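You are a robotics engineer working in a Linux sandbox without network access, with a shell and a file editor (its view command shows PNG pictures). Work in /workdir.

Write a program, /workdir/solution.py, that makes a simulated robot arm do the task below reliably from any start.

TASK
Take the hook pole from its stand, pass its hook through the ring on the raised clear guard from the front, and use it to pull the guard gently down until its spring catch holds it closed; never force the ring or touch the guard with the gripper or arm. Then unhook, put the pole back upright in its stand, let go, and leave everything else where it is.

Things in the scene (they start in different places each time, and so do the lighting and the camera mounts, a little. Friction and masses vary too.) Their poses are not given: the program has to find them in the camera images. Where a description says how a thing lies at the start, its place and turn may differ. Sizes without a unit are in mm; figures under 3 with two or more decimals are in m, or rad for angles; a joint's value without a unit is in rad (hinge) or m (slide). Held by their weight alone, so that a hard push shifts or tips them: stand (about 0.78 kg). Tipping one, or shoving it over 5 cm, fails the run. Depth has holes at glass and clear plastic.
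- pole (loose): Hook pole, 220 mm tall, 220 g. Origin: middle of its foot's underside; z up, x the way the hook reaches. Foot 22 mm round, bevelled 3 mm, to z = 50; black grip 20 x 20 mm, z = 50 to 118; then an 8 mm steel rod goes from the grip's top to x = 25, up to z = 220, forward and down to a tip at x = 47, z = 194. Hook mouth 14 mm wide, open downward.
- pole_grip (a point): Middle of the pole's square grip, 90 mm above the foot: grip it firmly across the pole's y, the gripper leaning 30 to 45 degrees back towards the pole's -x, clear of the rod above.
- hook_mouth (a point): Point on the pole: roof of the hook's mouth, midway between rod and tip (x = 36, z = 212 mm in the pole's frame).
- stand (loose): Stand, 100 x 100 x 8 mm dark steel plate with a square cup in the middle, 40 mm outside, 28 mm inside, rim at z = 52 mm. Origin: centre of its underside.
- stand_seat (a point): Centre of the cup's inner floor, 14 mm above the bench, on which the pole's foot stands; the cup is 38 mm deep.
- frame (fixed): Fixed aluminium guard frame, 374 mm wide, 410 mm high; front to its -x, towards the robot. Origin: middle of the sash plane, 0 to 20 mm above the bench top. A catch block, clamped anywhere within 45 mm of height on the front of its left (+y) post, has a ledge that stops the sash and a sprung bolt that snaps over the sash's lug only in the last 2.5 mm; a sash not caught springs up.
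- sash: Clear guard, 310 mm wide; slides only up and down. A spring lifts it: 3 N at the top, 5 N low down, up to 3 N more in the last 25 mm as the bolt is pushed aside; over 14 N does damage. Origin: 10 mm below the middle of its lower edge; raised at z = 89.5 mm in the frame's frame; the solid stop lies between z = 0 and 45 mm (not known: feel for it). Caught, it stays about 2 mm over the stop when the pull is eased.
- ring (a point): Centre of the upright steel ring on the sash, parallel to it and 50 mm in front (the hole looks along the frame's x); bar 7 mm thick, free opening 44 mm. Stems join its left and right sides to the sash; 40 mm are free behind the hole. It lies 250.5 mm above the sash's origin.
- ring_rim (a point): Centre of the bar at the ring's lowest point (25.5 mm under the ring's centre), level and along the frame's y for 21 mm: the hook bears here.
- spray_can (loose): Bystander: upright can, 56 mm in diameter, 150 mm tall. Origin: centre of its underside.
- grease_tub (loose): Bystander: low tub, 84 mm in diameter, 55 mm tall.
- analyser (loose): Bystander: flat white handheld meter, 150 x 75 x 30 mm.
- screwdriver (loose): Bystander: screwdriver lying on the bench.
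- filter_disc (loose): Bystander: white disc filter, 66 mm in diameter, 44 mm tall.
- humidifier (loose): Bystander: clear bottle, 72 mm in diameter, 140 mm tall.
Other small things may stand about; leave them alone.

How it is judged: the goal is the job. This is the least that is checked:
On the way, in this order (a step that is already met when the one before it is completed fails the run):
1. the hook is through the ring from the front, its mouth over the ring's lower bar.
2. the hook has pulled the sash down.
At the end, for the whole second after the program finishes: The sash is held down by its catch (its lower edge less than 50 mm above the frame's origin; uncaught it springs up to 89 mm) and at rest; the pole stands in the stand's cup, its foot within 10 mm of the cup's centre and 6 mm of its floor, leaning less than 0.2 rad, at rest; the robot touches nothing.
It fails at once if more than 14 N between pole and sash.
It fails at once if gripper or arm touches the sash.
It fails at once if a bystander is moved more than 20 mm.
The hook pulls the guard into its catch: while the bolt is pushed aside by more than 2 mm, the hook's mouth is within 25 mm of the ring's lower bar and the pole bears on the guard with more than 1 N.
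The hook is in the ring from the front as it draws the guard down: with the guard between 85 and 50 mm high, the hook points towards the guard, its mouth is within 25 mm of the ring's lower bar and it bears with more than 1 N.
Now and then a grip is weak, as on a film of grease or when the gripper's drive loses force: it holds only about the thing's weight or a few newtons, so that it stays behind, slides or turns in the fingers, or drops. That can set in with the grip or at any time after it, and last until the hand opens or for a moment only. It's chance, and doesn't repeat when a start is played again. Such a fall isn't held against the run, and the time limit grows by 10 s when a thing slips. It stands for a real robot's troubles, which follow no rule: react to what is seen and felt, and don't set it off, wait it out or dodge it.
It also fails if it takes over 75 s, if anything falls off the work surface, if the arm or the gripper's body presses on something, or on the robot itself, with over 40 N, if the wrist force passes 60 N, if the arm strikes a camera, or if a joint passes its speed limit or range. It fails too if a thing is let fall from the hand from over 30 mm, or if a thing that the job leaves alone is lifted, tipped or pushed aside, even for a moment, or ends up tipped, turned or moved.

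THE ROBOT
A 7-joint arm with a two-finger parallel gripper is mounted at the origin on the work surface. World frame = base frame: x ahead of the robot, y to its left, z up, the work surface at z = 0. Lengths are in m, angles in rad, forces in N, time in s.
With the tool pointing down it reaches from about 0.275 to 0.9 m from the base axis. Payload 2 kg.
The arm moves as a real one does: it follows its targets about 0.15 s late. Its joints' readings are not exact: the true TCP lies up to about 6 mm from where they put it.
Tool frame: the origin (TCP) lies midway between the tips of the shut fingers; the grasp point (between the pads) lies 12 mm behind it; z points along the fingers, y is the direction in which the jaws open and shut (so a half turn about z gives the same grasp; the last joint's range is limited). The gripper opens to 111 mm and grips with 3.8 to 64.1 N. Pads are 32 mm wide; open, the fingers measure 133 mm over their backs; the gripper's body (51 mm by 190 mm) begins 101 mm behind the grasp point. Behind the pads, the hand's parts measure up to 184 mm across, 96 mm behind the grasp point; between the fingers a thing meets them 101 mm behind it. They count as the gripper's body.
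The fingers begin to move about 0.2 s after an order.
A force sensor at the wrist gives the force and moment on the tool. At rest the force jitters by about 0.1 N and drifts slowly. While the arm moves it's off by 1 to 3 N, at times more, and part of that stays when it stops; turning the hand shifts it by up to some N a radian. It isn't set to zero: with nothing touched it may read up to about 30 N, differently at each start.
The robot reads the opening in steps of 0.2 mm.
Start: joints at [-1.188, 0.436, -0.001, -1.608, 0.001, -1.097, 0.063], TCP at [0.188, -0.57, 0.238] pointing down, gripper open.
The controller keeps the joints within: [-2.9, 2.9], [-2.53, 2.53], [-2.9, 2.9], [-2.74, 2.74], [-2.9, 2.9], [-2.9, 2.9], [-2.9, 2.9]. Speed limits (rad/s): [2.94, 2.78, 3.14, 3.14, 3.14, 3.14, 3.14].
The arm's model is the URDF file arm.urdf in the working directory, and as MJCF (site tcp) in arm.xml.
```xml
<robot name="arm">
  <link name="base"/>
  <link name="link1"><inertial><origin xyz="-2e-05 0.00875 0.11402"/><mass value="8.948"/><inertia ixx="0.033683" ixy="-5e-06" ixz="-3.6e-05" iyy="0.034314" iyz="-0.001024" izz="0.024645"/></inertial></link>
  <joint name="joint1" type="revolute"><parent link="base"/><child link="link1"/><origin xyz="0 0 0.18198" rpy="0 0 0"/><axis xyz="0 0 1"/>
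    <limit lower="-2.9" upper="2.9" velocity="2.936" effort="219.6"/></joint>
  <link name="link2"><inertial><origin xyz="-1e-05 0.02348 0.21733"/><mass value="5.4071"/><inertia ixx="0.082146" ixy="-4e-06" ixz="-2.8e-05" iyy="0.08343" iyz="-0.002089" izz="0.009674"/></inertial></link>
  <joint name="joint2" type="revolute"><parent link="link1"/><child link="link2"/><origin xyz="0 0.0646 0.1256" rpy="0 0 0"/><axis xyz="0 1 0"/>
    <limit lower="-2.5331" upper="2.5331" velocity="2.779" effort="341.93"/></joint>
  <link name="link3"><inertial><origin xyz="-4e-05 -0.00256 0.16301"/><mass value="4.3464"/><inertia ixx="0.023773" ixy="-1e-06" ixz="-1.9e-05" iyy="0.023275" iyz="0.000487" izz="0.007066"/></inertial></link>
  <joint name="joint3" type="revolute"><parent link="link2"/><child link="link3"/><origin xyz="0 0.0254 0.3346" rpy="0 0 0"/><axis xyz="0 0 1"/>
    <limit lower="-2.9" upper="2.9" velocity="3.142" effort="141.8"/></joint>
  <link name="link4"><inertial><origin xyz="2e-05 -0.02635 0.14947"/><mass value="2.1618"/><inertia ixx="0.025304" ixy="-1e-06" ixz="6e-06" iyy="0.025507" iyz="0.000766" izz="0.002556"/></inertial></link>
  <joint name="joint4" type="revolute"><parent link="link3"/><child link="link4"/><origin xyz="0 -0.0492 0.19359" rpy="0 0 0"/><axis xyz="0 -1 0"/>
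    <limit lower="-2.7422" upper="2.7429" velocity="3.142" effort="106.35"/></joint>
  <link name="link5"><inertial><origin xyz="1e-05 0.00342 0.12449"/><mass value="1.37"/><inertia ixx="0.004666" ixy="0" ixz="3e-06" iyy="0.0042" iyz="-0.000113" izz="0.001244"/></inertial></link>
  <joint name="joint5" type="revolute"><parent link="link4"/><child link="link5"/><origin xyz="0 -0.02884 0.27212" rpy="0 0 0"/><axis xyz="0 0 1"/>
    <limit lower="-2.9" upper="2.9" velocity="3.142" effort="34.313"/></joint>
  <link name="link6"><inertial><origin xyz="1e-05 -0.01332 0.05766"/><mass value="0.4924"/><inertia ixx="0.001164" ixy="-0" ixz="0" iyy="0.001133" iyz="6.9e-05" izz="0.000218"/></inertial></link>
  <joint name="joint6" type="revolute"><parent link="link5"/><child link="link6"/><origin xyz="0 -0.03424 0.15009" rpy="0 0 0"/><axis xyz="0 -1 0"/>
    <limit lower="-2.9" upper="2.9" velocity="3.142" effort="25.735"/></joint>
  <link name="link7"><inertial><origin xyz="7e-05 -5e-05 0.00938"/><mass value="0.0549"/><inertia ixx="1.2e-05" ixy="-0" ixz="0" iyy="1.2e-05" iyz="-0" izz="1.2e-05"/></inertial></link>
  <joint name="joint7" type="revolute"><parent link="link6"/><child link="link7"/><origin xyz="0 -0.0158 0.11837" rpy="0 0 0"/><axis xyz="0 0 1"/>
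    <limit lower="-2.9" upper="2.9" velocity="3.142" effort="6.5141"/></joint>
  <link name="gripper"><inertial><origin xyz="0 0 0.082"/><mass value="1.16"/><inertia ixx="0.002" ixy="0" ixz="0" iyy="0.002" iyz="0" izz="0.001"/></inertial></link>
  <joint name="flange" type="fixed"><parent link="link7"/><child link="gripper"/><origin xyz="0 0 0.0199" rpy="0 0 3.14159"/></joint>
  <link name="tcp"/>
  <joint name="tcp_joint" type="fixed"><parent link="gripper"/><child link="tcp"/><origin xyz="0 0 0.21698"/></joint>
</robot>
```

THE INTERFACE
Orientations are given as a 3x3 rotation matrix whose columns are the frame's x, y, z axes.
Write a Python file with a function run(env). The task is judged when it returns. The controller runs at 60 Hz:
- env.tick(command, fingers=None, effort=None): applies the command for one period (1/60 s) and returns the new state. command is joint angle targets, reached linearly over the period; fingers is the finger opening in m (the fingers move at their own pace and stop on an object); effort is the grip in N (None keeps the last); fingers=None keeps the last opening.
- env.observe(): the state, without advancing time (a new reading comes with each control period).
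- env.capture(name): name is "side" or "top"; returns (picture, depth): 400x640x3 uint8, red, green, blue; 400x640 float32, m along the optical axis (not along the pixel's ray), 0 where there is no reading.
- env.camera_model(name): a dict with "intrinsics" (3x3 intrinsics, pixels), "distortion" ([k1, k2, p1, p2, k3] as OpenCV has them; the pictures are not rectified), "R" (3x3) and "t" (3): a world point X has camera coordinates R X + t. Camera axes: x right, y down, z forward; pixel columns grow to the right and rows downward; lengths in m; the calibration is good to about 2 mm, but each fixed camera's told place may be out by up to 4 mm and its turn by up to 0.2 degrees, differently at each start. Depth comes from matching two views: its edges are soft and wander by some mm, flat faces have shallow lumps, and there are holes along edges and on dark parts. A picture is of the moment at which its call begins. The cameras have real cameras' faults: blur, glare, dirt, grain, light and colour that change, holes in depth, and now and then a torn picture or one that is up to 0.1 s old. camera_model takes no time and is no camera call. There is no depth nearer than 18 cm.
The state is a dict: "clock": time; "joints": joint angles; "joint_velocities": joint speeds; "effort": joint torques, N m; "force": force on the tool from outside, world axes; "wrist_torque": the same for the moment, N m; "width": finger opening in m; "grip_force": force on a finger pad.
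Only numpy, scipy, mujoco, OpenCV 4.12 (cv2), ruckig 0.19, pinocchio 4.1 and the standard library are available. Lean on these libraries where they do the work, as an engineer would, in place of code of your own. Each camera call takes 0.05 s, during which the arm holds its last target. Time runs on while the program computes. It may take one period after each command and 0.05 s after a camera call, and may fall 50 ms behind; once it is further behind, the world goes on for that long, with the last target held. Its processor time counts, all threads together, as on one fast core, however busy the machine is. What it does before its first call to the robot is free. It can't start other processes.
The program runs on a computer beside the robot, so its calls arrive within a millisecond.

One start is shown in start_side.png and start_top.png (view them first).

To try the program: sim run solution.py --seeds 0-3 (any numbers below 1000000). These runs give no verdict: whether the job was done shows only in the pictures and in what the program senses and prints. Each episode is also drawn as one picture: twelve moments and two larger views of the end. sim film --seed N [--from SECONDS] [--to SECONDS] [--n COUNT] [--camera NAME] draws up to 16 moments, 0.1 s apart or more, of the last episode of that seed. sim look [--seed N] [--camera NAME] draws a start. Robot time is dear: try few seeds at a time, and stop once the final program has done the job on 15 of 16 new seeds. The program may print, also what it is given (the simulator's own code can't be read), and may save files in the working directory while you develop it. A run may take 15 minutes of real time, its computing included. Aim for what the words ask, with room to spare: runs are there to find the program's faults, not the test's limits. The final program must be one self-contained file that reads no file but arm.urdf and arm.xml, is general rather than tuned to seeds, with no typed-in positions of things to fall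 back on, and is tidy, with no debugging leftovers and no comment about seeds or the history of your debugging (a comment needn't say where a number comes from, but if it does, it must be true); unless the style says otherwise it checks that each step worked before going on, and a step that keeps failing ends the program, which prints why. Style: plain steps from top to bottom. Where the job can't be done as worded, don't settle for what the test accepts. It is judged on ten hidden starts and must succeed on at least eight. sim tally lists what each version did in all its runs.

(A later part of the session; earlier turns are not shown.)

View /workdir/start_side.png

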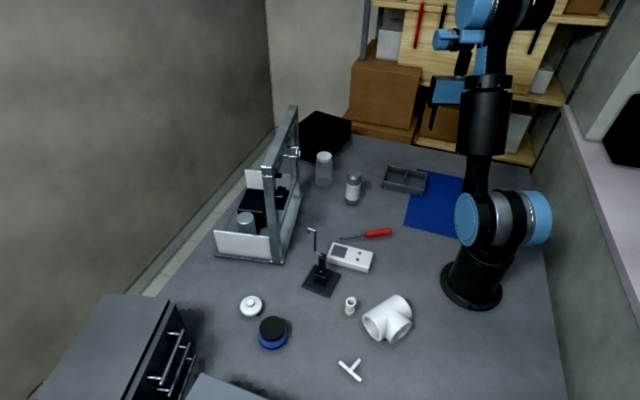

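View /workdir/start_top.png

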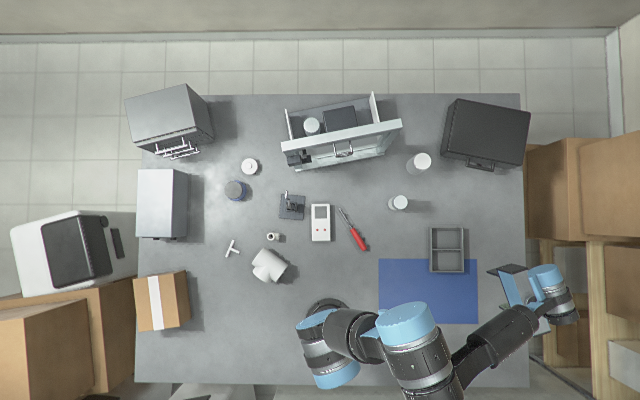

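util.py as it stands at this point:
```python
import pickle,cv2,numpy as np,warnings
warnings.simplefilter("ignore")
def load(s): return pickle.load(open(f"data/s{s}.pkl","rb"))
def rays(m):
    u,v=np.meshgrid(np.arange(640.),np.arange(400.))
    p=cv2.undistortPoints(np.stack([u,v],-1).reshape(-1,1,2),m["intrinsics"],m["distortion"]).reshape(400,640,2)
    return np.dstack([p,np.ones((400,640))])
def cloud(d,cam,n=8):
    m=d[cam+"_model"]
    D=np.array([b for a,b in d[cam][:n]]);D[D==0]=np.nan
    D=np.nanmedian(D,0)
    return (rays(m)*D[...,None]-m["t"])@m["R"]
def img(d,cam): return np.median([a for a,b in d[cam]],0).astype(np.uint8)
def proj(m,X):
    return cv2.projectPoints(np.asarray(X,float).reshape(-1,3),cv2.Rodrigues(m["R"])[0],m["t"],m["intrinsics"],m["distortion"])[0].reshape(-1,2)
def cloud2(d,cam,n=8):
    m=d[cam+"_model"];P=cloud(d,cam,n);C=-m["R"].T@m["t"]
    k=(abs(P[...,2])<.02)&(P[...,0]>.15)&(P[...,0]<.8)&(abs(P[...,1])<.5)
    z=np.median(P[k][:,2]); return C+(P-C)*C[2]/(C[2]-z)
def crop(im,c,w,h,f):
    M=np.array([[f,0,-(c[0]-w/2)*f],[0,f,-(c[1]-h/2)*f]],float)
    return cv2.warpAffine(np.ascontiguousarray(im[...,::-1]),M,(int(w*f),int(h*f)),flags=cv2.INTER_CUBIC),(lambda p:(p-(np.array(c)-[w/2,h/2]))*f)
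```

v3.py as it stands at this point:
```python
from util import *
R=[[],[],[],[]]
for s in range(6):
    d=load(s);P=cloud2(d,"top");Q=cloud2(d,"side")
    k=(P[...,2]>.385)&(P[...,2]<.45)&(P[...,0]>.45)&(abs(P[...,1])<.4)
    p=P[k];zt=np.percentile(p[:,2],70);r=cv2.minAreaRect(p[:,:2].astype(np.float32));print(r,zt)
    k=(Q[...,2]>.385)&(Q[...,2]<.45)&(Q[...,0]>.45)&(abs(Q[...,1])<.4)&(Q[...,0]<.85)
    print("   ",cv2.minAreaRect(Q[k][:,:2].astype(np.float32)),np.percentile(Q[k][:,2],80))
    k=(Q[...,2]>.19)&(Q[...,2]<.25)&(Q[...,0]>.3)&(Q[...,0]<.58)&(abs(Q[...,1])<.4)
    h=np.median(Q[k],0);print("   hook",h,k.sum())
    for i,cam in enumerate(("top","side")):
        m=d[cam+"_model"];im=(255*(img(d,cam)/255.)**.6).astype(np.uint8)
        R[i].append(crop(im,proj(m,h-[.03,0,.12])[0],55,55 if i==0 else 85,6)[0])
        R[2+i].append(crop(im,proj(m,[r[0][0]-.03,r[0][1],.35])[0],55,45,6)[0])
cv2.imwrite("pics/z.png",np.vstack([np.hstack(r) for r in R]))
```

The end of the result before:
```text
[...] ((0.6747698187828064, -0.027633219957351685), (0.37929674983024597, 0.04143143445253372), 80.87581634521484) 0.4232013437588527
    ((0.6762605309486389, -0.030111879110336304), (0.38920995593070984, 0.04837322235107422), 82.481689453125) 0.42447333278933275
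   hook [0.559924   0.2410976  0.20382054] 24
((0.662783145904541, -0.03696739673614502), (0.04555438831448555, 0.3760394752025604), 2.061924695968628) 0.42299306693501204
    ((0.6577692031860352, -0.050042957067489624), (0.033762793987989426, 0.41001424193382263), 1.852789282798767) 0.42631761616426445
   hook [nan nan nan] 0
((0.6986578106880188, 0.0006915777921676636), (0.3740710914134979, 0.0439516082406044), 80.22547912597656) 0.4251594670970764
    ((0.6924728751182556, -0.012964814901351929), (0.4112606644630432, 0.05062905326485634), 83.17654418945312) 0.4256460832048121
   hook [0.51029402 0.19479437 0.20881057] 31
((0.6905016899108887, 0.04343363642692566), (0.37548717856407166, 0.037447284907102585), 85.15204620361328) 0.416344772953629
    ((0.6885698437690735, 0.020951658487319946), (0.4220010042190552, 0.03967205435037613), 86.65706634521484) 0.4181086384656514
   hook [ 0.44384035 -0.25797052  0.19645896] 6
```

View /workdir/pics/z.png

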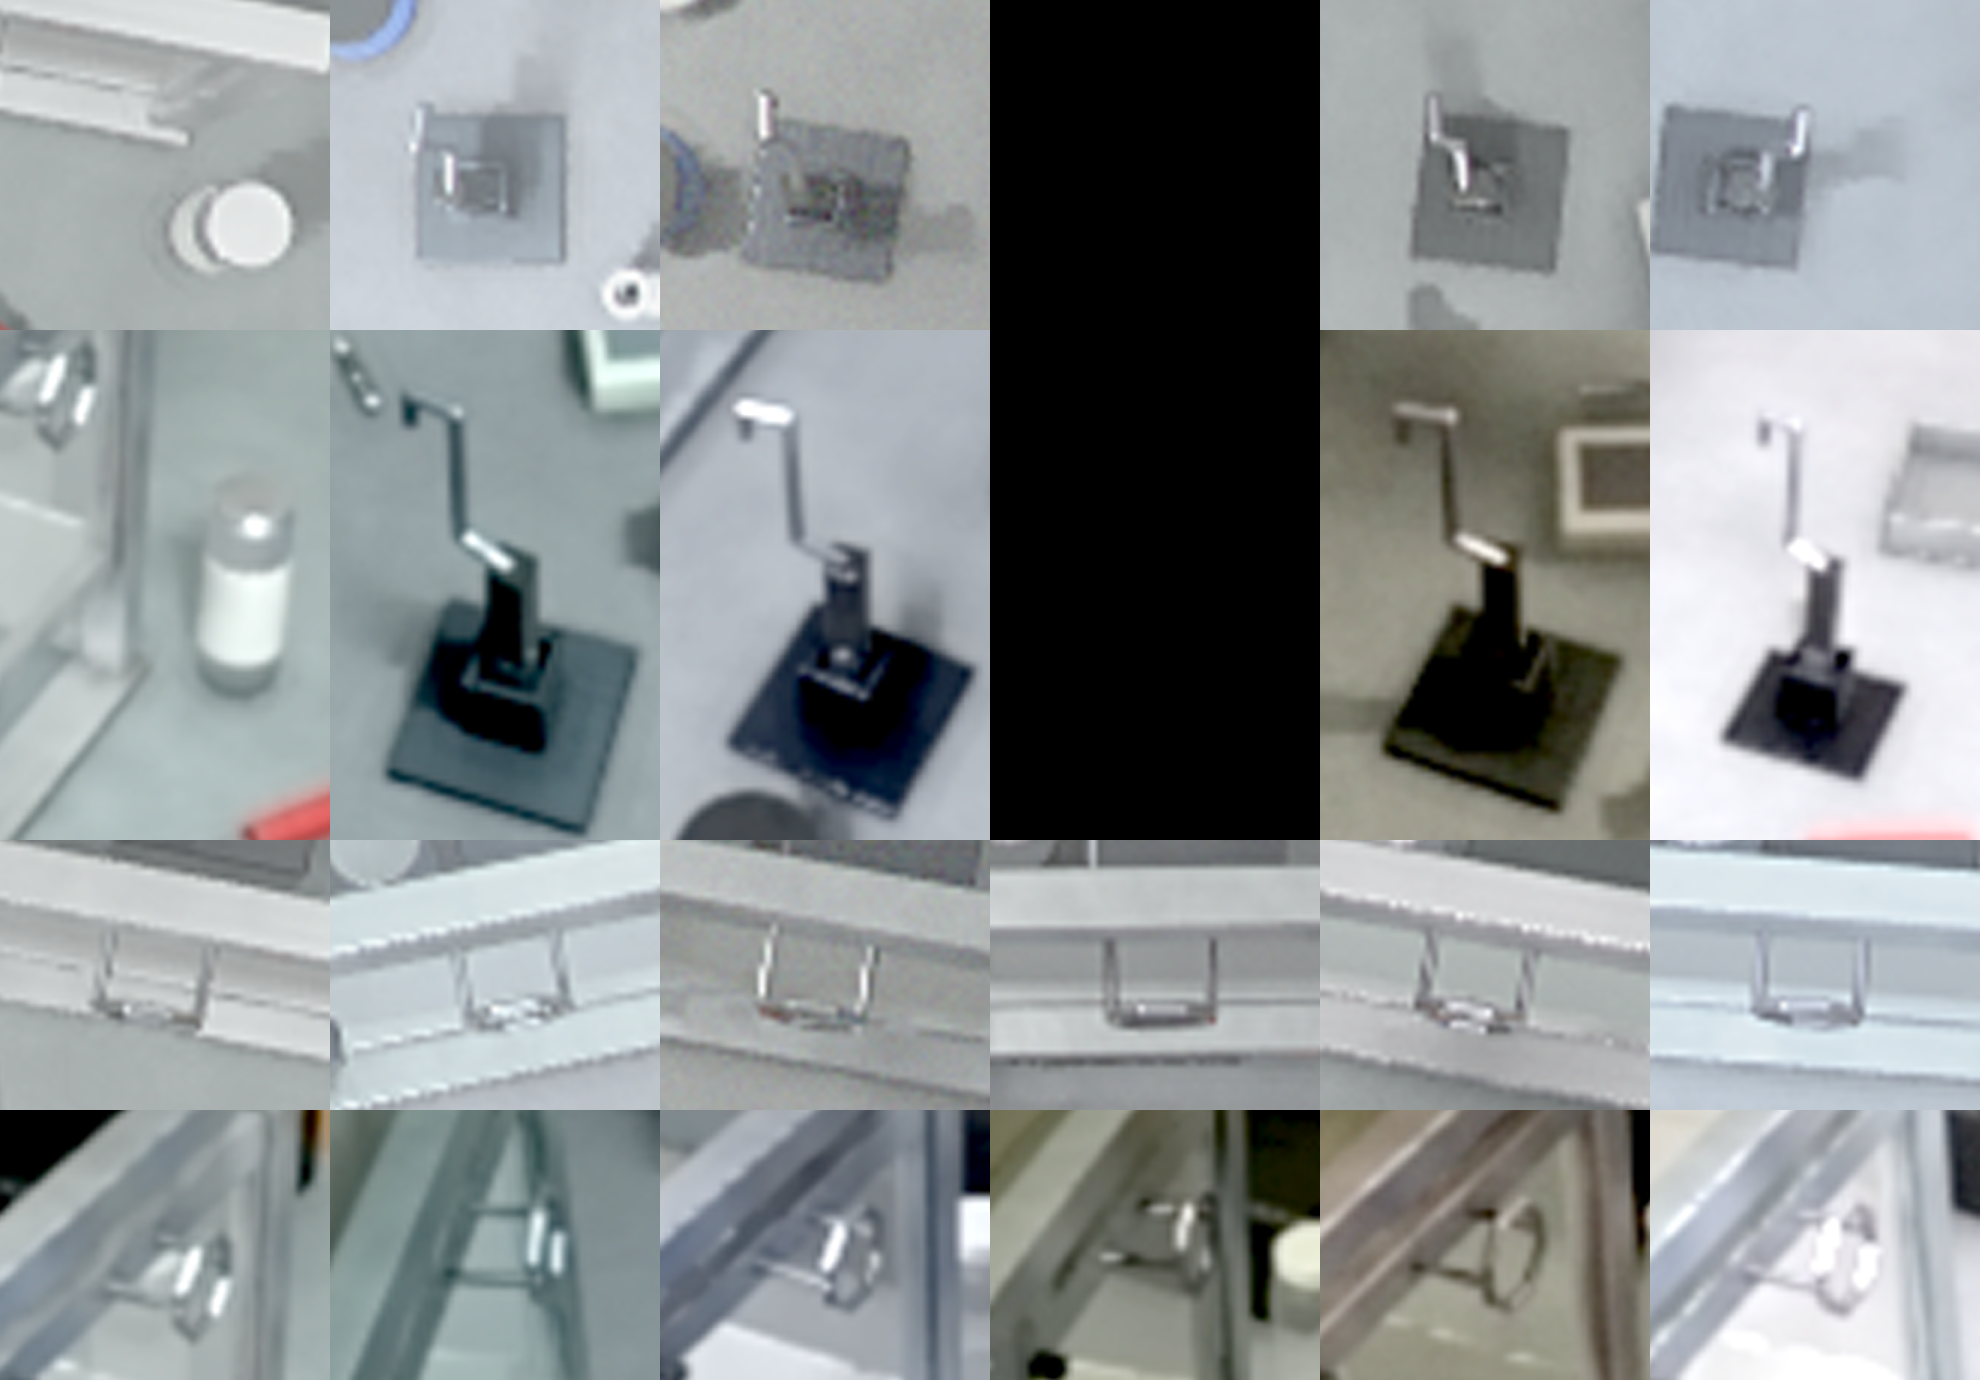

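```bash
cd /workdir; cat > vis.py <<'E'
import cv2, numpy as np
from scipy import ndimage
from scipy.spatial.transform import Rotation
MM=1e-3
def pose(position=(0,0,0), yaw=0.0, pitch=0.0, roll=0.0):
    position=np.asarray(position,float)
    angles=np.stack(np.broadcast_arrays(yaw,pitch,roll,position[...,0])[:3],-1)
    T=np.zeros(angles.shape[:-1]+(4,4))
    T[...,:3,:3]=Rotation.from_euler("ZYX",angles).as_matrix()
    T[...,:3,3]=position; T[...,3,3]=1
    return T
def apply(T,p):
    return np.asarray(p)@np.swapaxes(T[...,:3,:3],-1,-2)+(T[...,None,:3,3] if np.ndim(p)>1 else T[...,:3,3])
def strokes(segments,step):
    pts,dirs=[],[]
    for a,b in np.asarray(segments,float):
        L=np.linalg.norm(b-a);n=max(1,round(L/step))
        pts+=[a+(b-a)*(i+.5)/n for i in range(n)];dirs+=[(b-a)/L]*n
    return np.array(pts),np.array(dirs)
def chain(p): return list(zip(p[:-1],p[1:]))
def box_edges(lo,hi,eye,creases=False):
    b=np.array([lo,hi],float);seen=np.array([eye<b[0],eye>b[1]]);out=[]
    for k in range(3):
        i,j=(k+1)%3,(k+2)%3
        for a in (0,1):
            for c in (0,1):
                n=int(seen[a,i])+int(seen[c,j])
                if n==1 or (n==2 and creases):
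                    e=b.copy();e[:,i]=b[a,i];e[:,j]=b[c,j];out.append(e)
    return out
class View:
    def __init__(s,m,shots):
        s.m=m;s.K=m["intrinsics"];s.R=m["R"];s.t=m["t"];s.eye=-s.R.T@s.t;s.shift=np.zeros(2)
        im=np.median([a for a,b in shots],0).astype(np.float32)
        im=cv2.undistort(im,s.K,m["distortion"])
        s.im=np.sqrt(im.clip(0)/255+.02)
        gx=cv2.Scharr(s.im,-1,1,0)/32;gy=cv2.Scharr(s.im,-1,0,1)/32
        s.g=np.dstack([gx.mean(2),gy.mean(2)])
    def project(s,X,shift=0):
        c=X@s.R.T+s.t
        return c[...,:2]/c[...,2:]*np.diag(s.K)[:2]+s.K[:2,2]+s.shift+shift
    def sample(s,im,uv):
        return cv2.remap(im,uv.astype(np.float32),None,cv2.INTER_CUBIC,borderMode=cv2.BORDER_REPLICATE)
    def place(s,T,st,shift):
        p,d=st
        uv=s.project(apply(T,p),shift);t=s.project(apply(T,p+d*MM),shift)-uv
        L=np.linalg.norm(t,axis=-1,keepdims=True)
        return uv,t[...,::-1]*[1,-1]/L,L[...,0]*3
    def edges(s,T,st,shift=0):
        uv,n,w=s.place(T,st,shift)
        g=abs((s.sample(s.g,uv)*n).sum(-1))
        return (w*g/(g+.03)).sum(-1)
    def rods(s,T,st,shift=0,half=2.2):
        uv,n,w=s.place(T,st,shift)
        c=s.sample(s.im,uv)
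        g=np.sqrt(((c-s.sample(s.im,uv+half*n))*(c-s.sample(s.im,uv-half*n))).mean(-1).clip(0))
        return (w*g/(g+.06)).sum(-1)
def maximise(score,x0,spread,n=200,rounds=12):
    rng=np.random.default_rng(0);x=np.array(x0,float);spread=np.array(spread,float);C=np.diag(spread**2)
    best=x[None]
    for _ in range(rounds):
        X=np.vstack([best,x+rng.standard_normal((n,len(x)))@np.linalg.cholesky(C).T])
        v=score(X);o=np.argsort(-v)[:n//10];best=X[o]
        D=best-x;x=best.mean(0);C=.25*C+.75*np.cov(best.T)+np.diag((spread*.004)**2)
    return best[0],v[o[0]]
E
cat > t1.py <<'E'
from util import *
from vis import *
import time
a=25.5*np.tan(np.pi/8)
octa=[(-50,y,340+z) for y,z in [(a,25.5),(25.5,a),(25.5,-a),(a,-25.5),(-a,-25.5),(-25.5,-a),(-25.5,a),(-a,25.5),(a,25.5)]]
RING=strokes(np.array(chain(octa)+[((-46,y,340),(-12,y,340)) for y in(-25.5,25.5)])*MM,.004)
rows=[[],[]]
for s in range(6):
    d=load(s);P=cloud2(d,"top");V=[View(d[c+"_model"],d[c]) for c in("top","side")]
    k=(P[...,2]>.385)&(P[...,2]<.45)&(P[...,0]>.45)&(abs(P[...,1])<.4)
    p=P[k];zt=np.percentile(p[:,2],75);r=cv2.minAreaRect(p[:,:2].astype(np.float32));yaw=(np.radians(r[2])+np.pi/4)%(np.pi/2)-np.pi/4
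    x0=[*r[0],zt-.41,yaw]
    # top face only, free width and length
    def sc(X,v,z):
        T=pose(np.c_[X[:,:2],0*X[:,0]+z],X[:,2]);tot=0
        for sg in(-1,1):
            tot=tot+v.edges(T@pose(np.c_[sg*X[:,3],0*X[:,:2]]),strokes([((0,-.18,.41),(0,.18,.41))],.012))
            tot=tot+v.edges(T@pose(np.c_[0*X[:,0],sg*X[:,4],0*X[:,0]]),strokes([((-.012,0,.41),(.012,0,.41))],.003))
        return tot
    for i,v in enumerate(V):
        x,val=maximise(lambda X:sc(X,v,x0[2]),[x0[0],x0[1],yaw,.016,.187],[.004,.006,.02,.002,.002],400,20)
        T=pose([x[0],x[1],x0[2]],x[2])
        y,val2=maximise(lambda X:v.rods(T@pose(np.c_[X,0*X[:,0]]),RING),[0,0],[.003,.003])
        print(s,i,np.round(x*1000,1),round(x0[2]*1000,1),round(val,1),"ring",np.round(y*1000,1),round(val2,1))
        im,f=crop((v.im.clip(0,1)*255).astype(np.uint8),v.project(apply(T,[0,0,.36])),*((140,70) if i==0 else (90,140)),4.5 if i==0 else 7)
        E=strokes(box_edges((-x[3],-x[4],.38),(x[3],x[4],.41),apply(np.linalg.inv(T),v.eye),True),.008)[0]
        for q in f(v.project(apply(T,np.vstack([E,RING[0]])))):cv2.circle(im,tuple(np.round(q).astype(int)),1,(0,0,255),-1)
        rows[i].append(im)
cv2.imwrite("pics/z.png",np.vstack([np.hstack(rows[0][:3]),np.hstack(rows[0][3:]),np.hstack(rows[1][:3])]))
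E
python3 t1.py
```

View /workdir/pics/z.png

```text
0 0 [ 581.3  -70.3 -192.    14.5  186.1] -2.3 58.3 ring [-0.8 -0.7] 20.1
0 1 [ 575.4  -65.3 -190.5   15.5  185.9] -2.3 40.8 ring [ 1.8 -2.8] 22.1
1 0 [676.7 129.7 185.7  14.9 185.6] -0.2 56.9 ring [3.8 0.4] 20.8
1 1 [678.6 126.2 177.2  14.4 186.4] -0.2 38.2 ring [ 0.2 -1.5] 25.3
2 0 [ 672.   -27.1 -161.    14.7  187.1] 13.7 57.7 ring [1.3 1. ] 22.7
2 1 [ 670.8  -19.8 -167.    15.5  186. ] 13.7 40.3 ring [ 3.5 -4.4] 25.7
3 0 [659.6 -38.3  34.8  14.5 185.9] 13.4 56.9 ring [-7.  -0.7] 21.1
3 1 [661.1 -50.3  36.   14.9 193.4] 13.4 38.4 ring [1.5 8.5] 24.4
4 0 [ 693.4    0.7 -171.6   14.8  185.1] 15.6 59.5 ring [-0.2  1.2] 20.5
4 1 [ 694.1    6.8 -165.4   15.7  186.1] 15.6 40.2 ring [ 4.2 -0.7] 28.7
5 0 [690.1  42.9 -83.9  14.7 185.7] 6.8 58.3 ring [4.6 0.7] 19.6
5 1 [690.4  41.9 -89.7  16.2 188.1] 6.8 37.5 ring [1.5 2. ] 22.3
```

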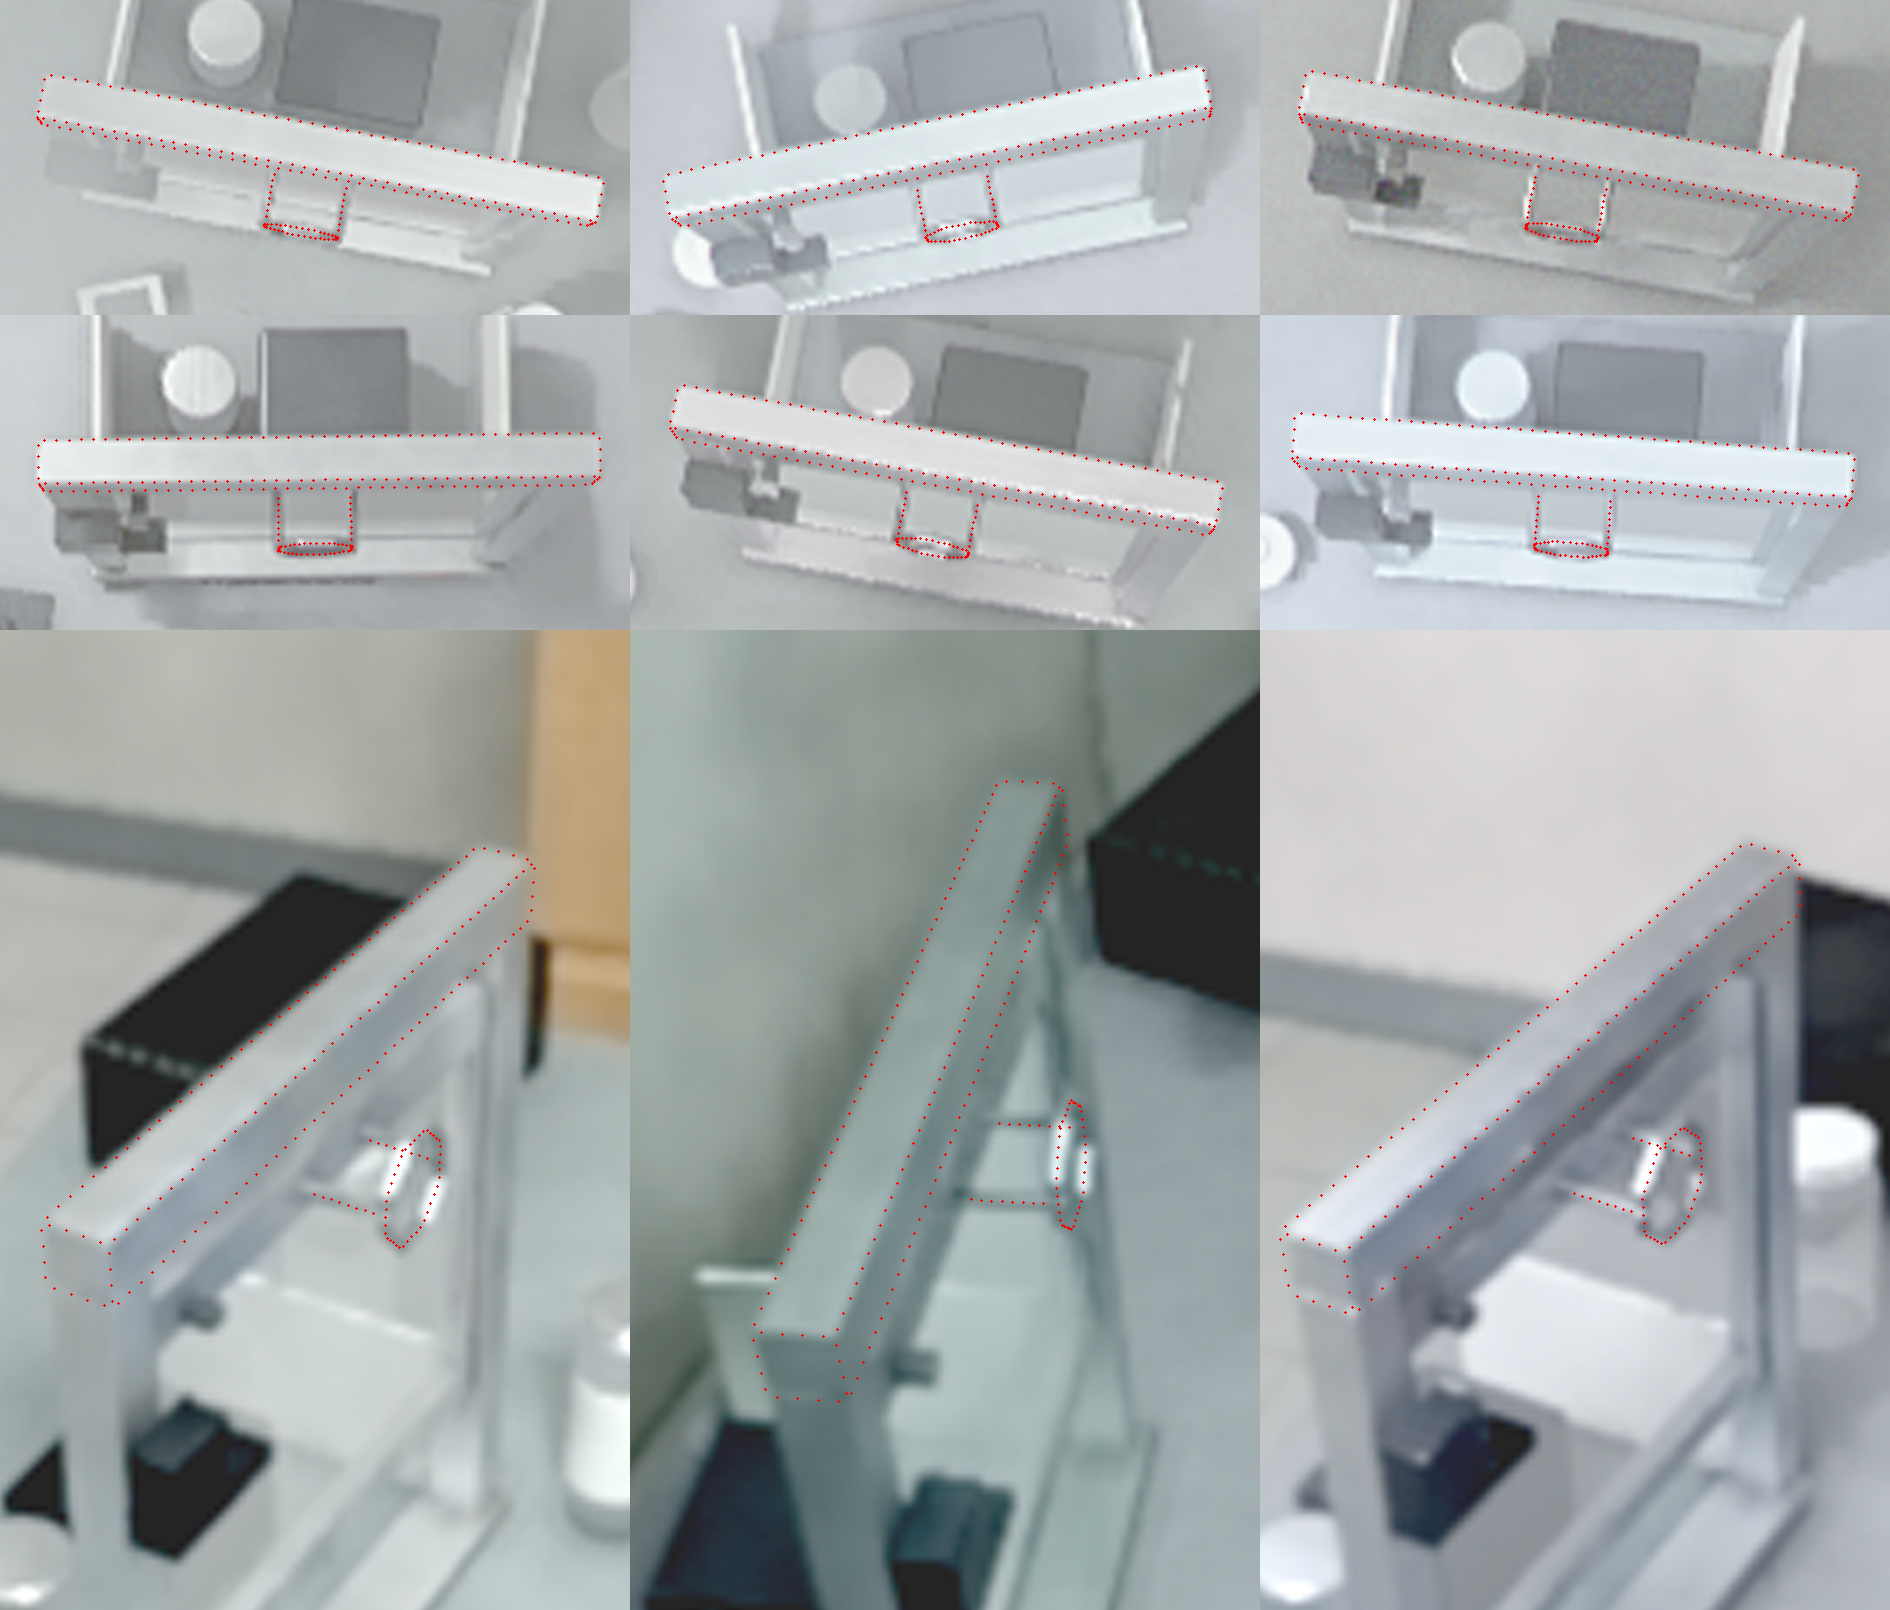

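```bash
cd /workdir; cat > t2.py <<'E'
from util import *
from vis import *
import time
inv=np.linalg.inv
ROD=strokes(np.array(chain([(4,0,121),(25,0,138),(25,0,216),(47,0,216),(47,0,196)]))*MM,.004)
rows=[[],[]]
def stand_edges(T,v):
    e=apply(inv(T),v.eye)
    return strokes(box_edges((-.05,-.05,0),(.05,.05,.008),e),.007)
def grip_edges(T,v):
    e=apply(inv(T),v.eye)
    return strokes([x for x in box_edges((-.01,-.01,.055),(.01,.01,.118),e) if x[1,2]>.1],.005)
for s in range(6):
    d=load(s);P=np.vstack([cloud2(d,c).reshape(-1,3) for c in("top","side")]);V=[View(d[c+"_model"],d[c]) for c in("top","side")]
    t0=time.time()
    k=(P[:,2]>.075)&(P[:,2]<.135)&(P[:,0]>.2)&(P[:,0]<.8)&(abs(P[:,1])<.55)
    p=P[k];c=((p[:,:2]-[.2,-.55])/.008).astype(int);g=np.zeros((80,140));np.add.at(g,tuple(c.T),1)
    lab,n=ndimage.label(g>=3,np.ones((3,3)));L=lab[tuple(c.T)];res=[]
    for i in range(1,n+1):
        q=p[L==i]
        if len(q)<25 or np.ptp(q[:,:2],axis=0).max()>.1:continue
        c0=np.median(q,0);T=pose([*c0[:2],0]);E=[stand_edges(T,v) for v in V]
        def sc(X): return sum(v.edges(pose(np.c_[X[:,:2],0*X[:,0]],X[:,2]),e) for v,e in zip(V,E))
        x,val=maximise(sc,[*c0[:2],0],[.008,.008,.3],300,6);res.append((val,x,c0,len(q)))
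    res.sort(key=lambda r:-r[0]);print(s,[(round(r[0],1),r[3]) for r in res],res[0][1:3],time.time()-t0)
    x=res[0][1];T=pose([*x[:2],0],x[2]);E=[stand_edges(T,v) for v in V]
    def sc(X):
        T=pose(np.c_[X[:,:2],0*X[:,0]],X[:,2]);return V[0].edges(T,E[0])+V[1].edges(T,E[1],X[:,None,3:])
    x,val=maximise(sc,[*x,0,0],[.003,.003,.04,1,1],300,15);V[1].shift=x[3:];print("  stand",x.round(4),val)
    S=pose([*x[:2],0],x[2]);G=grip_edges(S,V[1])
    def sc(X):
        T=pose(np.c_[X[:,:2],0*X[:,0]+.014],X[:,2],X[:,3],X[:,4]);return V[0].rods(T,ROD)+V[1].rods(T,ROD)+V[1].edges(T,G)
    y,val=maximise(sc,[*x[:3],0,0],[.002,.002,.3,.01,.01],400,15);print("  pole",(y-[*x[:3],0,0]).round(4),val,time.time()-t0)
    T=pose([*y[:2],.014],*y[2:])
    for i,v in enumerate(V):
        im,f=crop((v.im.clip(0,1)*255).astype(np.uint8),v.project(apply(T,[0,0,.1])),55,55 if i==0 else 85,6*1.9)
        for q in f(v.project(np.vstack([apply(S,E[i][0]),apply(T,ROD[0]),apply(T,G[0])]))):cv2.circle(im,tuple(np.round(q).astype(int)),1,(0,0,255),-1)
        rows[i].append(im)
    # frame
    Pt=cloud2(d,"top");k=(Pt[...,2]>.385)&(Pt[...,2]<.45)&(Pt[...,0]>.45)&(abs(Pt[...,1])<.4)
    p=Pt[k];zt=np.percentile(p[:,2],75);r=cv2.minAreaRect(p[:,:2].astype(np.float32));yaw=(np.radians(r[2])+np.pi/4)%(np.pi/2)-np.pi/4
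    B=[np.concatenate(z) for z in zip(strokes([((x,-.18,.41),(x,.18,.41)) for x in(-.015,.015)],.015),strokes([((-.012,y,.41),(.012,y,.41)) for y in(-.1865,.1865)],.003))]
    def sc(X):
        T=pose(X[:,:3],X[:,3]);return V[0].edges(T,B)+V[1].edges(T,B,X[:,None,4:]*[1,0])
    f,val=maximise(sc,[*r[0],zt-.41,yaw,0],[.003,.003,.003,.01,.5],300,15);print("  frame",f.round(4),val,"depth z",zt-.41)
cv2.imwrite("pics/z.png",np.vstack([np.hstack(rows[0][:3]),np.hstack(rows[1][:3])]))
cv2.imwrite("pics/z2.png",np.vstack([np.hstack(rows[0][3:]),np.hstack(rows[1][3:])]))
E
python3 t2.py
```

View /workdir/pics/z.png

View /workdir/pics/z2.png

```text
0 [(np.float64(64.4), 193), (np.float64(28.6), 43), (np.float64(26.0), 235)] (array([0.45037071, 0.40081626, 0.07588865]), array([0.45163422, 0.40440296, 0.10924065])) 0.11967968940734863
  stand [0.4561 0.4015 0.07   2.3551 0.5805] 70.06377703216344
  pole [ 0.0008  0.0046  0.1441 -0.0056  0.0148] 44.18397451108895 0.34873342514038086
  frame [ 0.5816 -0.0709 -0.0046 -0.1909 -0.9813] 82.6174718508525 depth z -0.002290696316682772
1 [(np.float64(62.9), 151), (np.float64(33.3), 99), (np.float64(20.6), 200), (np.float64(18.7), 136)] (array([ 0.41942308,  0.33687384, -0.03832601]), array([0.41799348, 0.33870493, 0.10681022])) 0.15998601913452148
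  stand [ 0.4181  0.3404 -0.0261 -0.0385 -2.2763] 69.09097788382736
  pole [-0.      0.0045 -0.0686  0.0038  0.0306] 46.73185813204161 0.39475440979003906
  frame [ 0.6779  0.1304 -0.005   0.1809  0.1619] 79.7981462807754 depth z -0.0002092124268203155
2 [(np.float64(62.6), 162), (np.float64(33.3), 88), (np.float64(27.1), 245), (np.float64(23.3), 29)] (array([ 0.511818  ,  0.25319991, -0.15783381]), array([0.51226223, 0.25498707, 0.10516268])) 0.1575021743774414
  stand [ 0.5116  0.2506 -0.164  -0.6917  1.6767] 65.21498677117346
  pole [ 0.0005  0.0035  0.2978 -0.0112  0.023 ] 42.86002613111208 0.38608360290527344
  frame [ 0.6714 -0.0266  0.016  -0.1606  0.1315] 82.36453846436629 depth z 0.013690883398243425
3 [(np.float64(70.5), 128), (np.float64(37.4), 107), (np.float64(21.4), 39), (np.float64(20.8), 26), (np.float64(18.1), 237)] (array([ 0.5688431 ,  0.23747617, -0.10468037]), array([0.56836084, 0.2439782 , 0.10321534])) 0.2038743495941162
  stand [ 0.5687  0.2368 -0.1041 -0.1283  0.5456] 70.82920701624352
  pole [-0.0016  0.0021 -0.0729  0.013   0.0039] 46.45769279965812 0.44571495056152344
  frame [ 0.6598 -0.0381  0.0129  0.0344 -0.5573] 78.37583483557165 depth z 0.013436349901090716
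4 [(np.float64(68.1), 175), (np.float64(22.0), 240), (np.float64(20.8), 52)] (array([ 0.46633311,  0.20453743, -0.09997341]), array([0.46985194, 0.20875296, 0.10603095])) 0.13374733924865723
  stand [ 0.4659  0.2032 -0.0917 -0.7694  0.8231] 69.66490887762254
  pole [ 0.0012  0.0053  0.206  -0.0068  0.032 ] 46.37979551741938 0.38251614570617676
  frame [ 0.6936  0.0008  0.0146 -0.1697 -0.3011] 83.14837688663567 depth z 0.015605043313759726
5 [(np.float64(59.4), 88), (np.float64(30.7), 43), (np.float64(28.2), 362), (np.float64(18.5), 124)] (array([ 0.4007428 , -0.21239356, -0.10250413]), array([ 0.40128082, -0.21793898,  0.10196163])) 0.17551851272583008
  stand [ 0.4002 -0.2128 -0.098  -0.3819  0.1333] 59.81024824936359
  pole [-0.0008  0.0056 -0.0169  0.0086  0.0391] 42.140466091279066 0.4249129295349121
  frame [ 0.6897  0.0436  0.0076 -0.0844  0.3435] 80.10982501620165 depth z 0.006775393239309702
```

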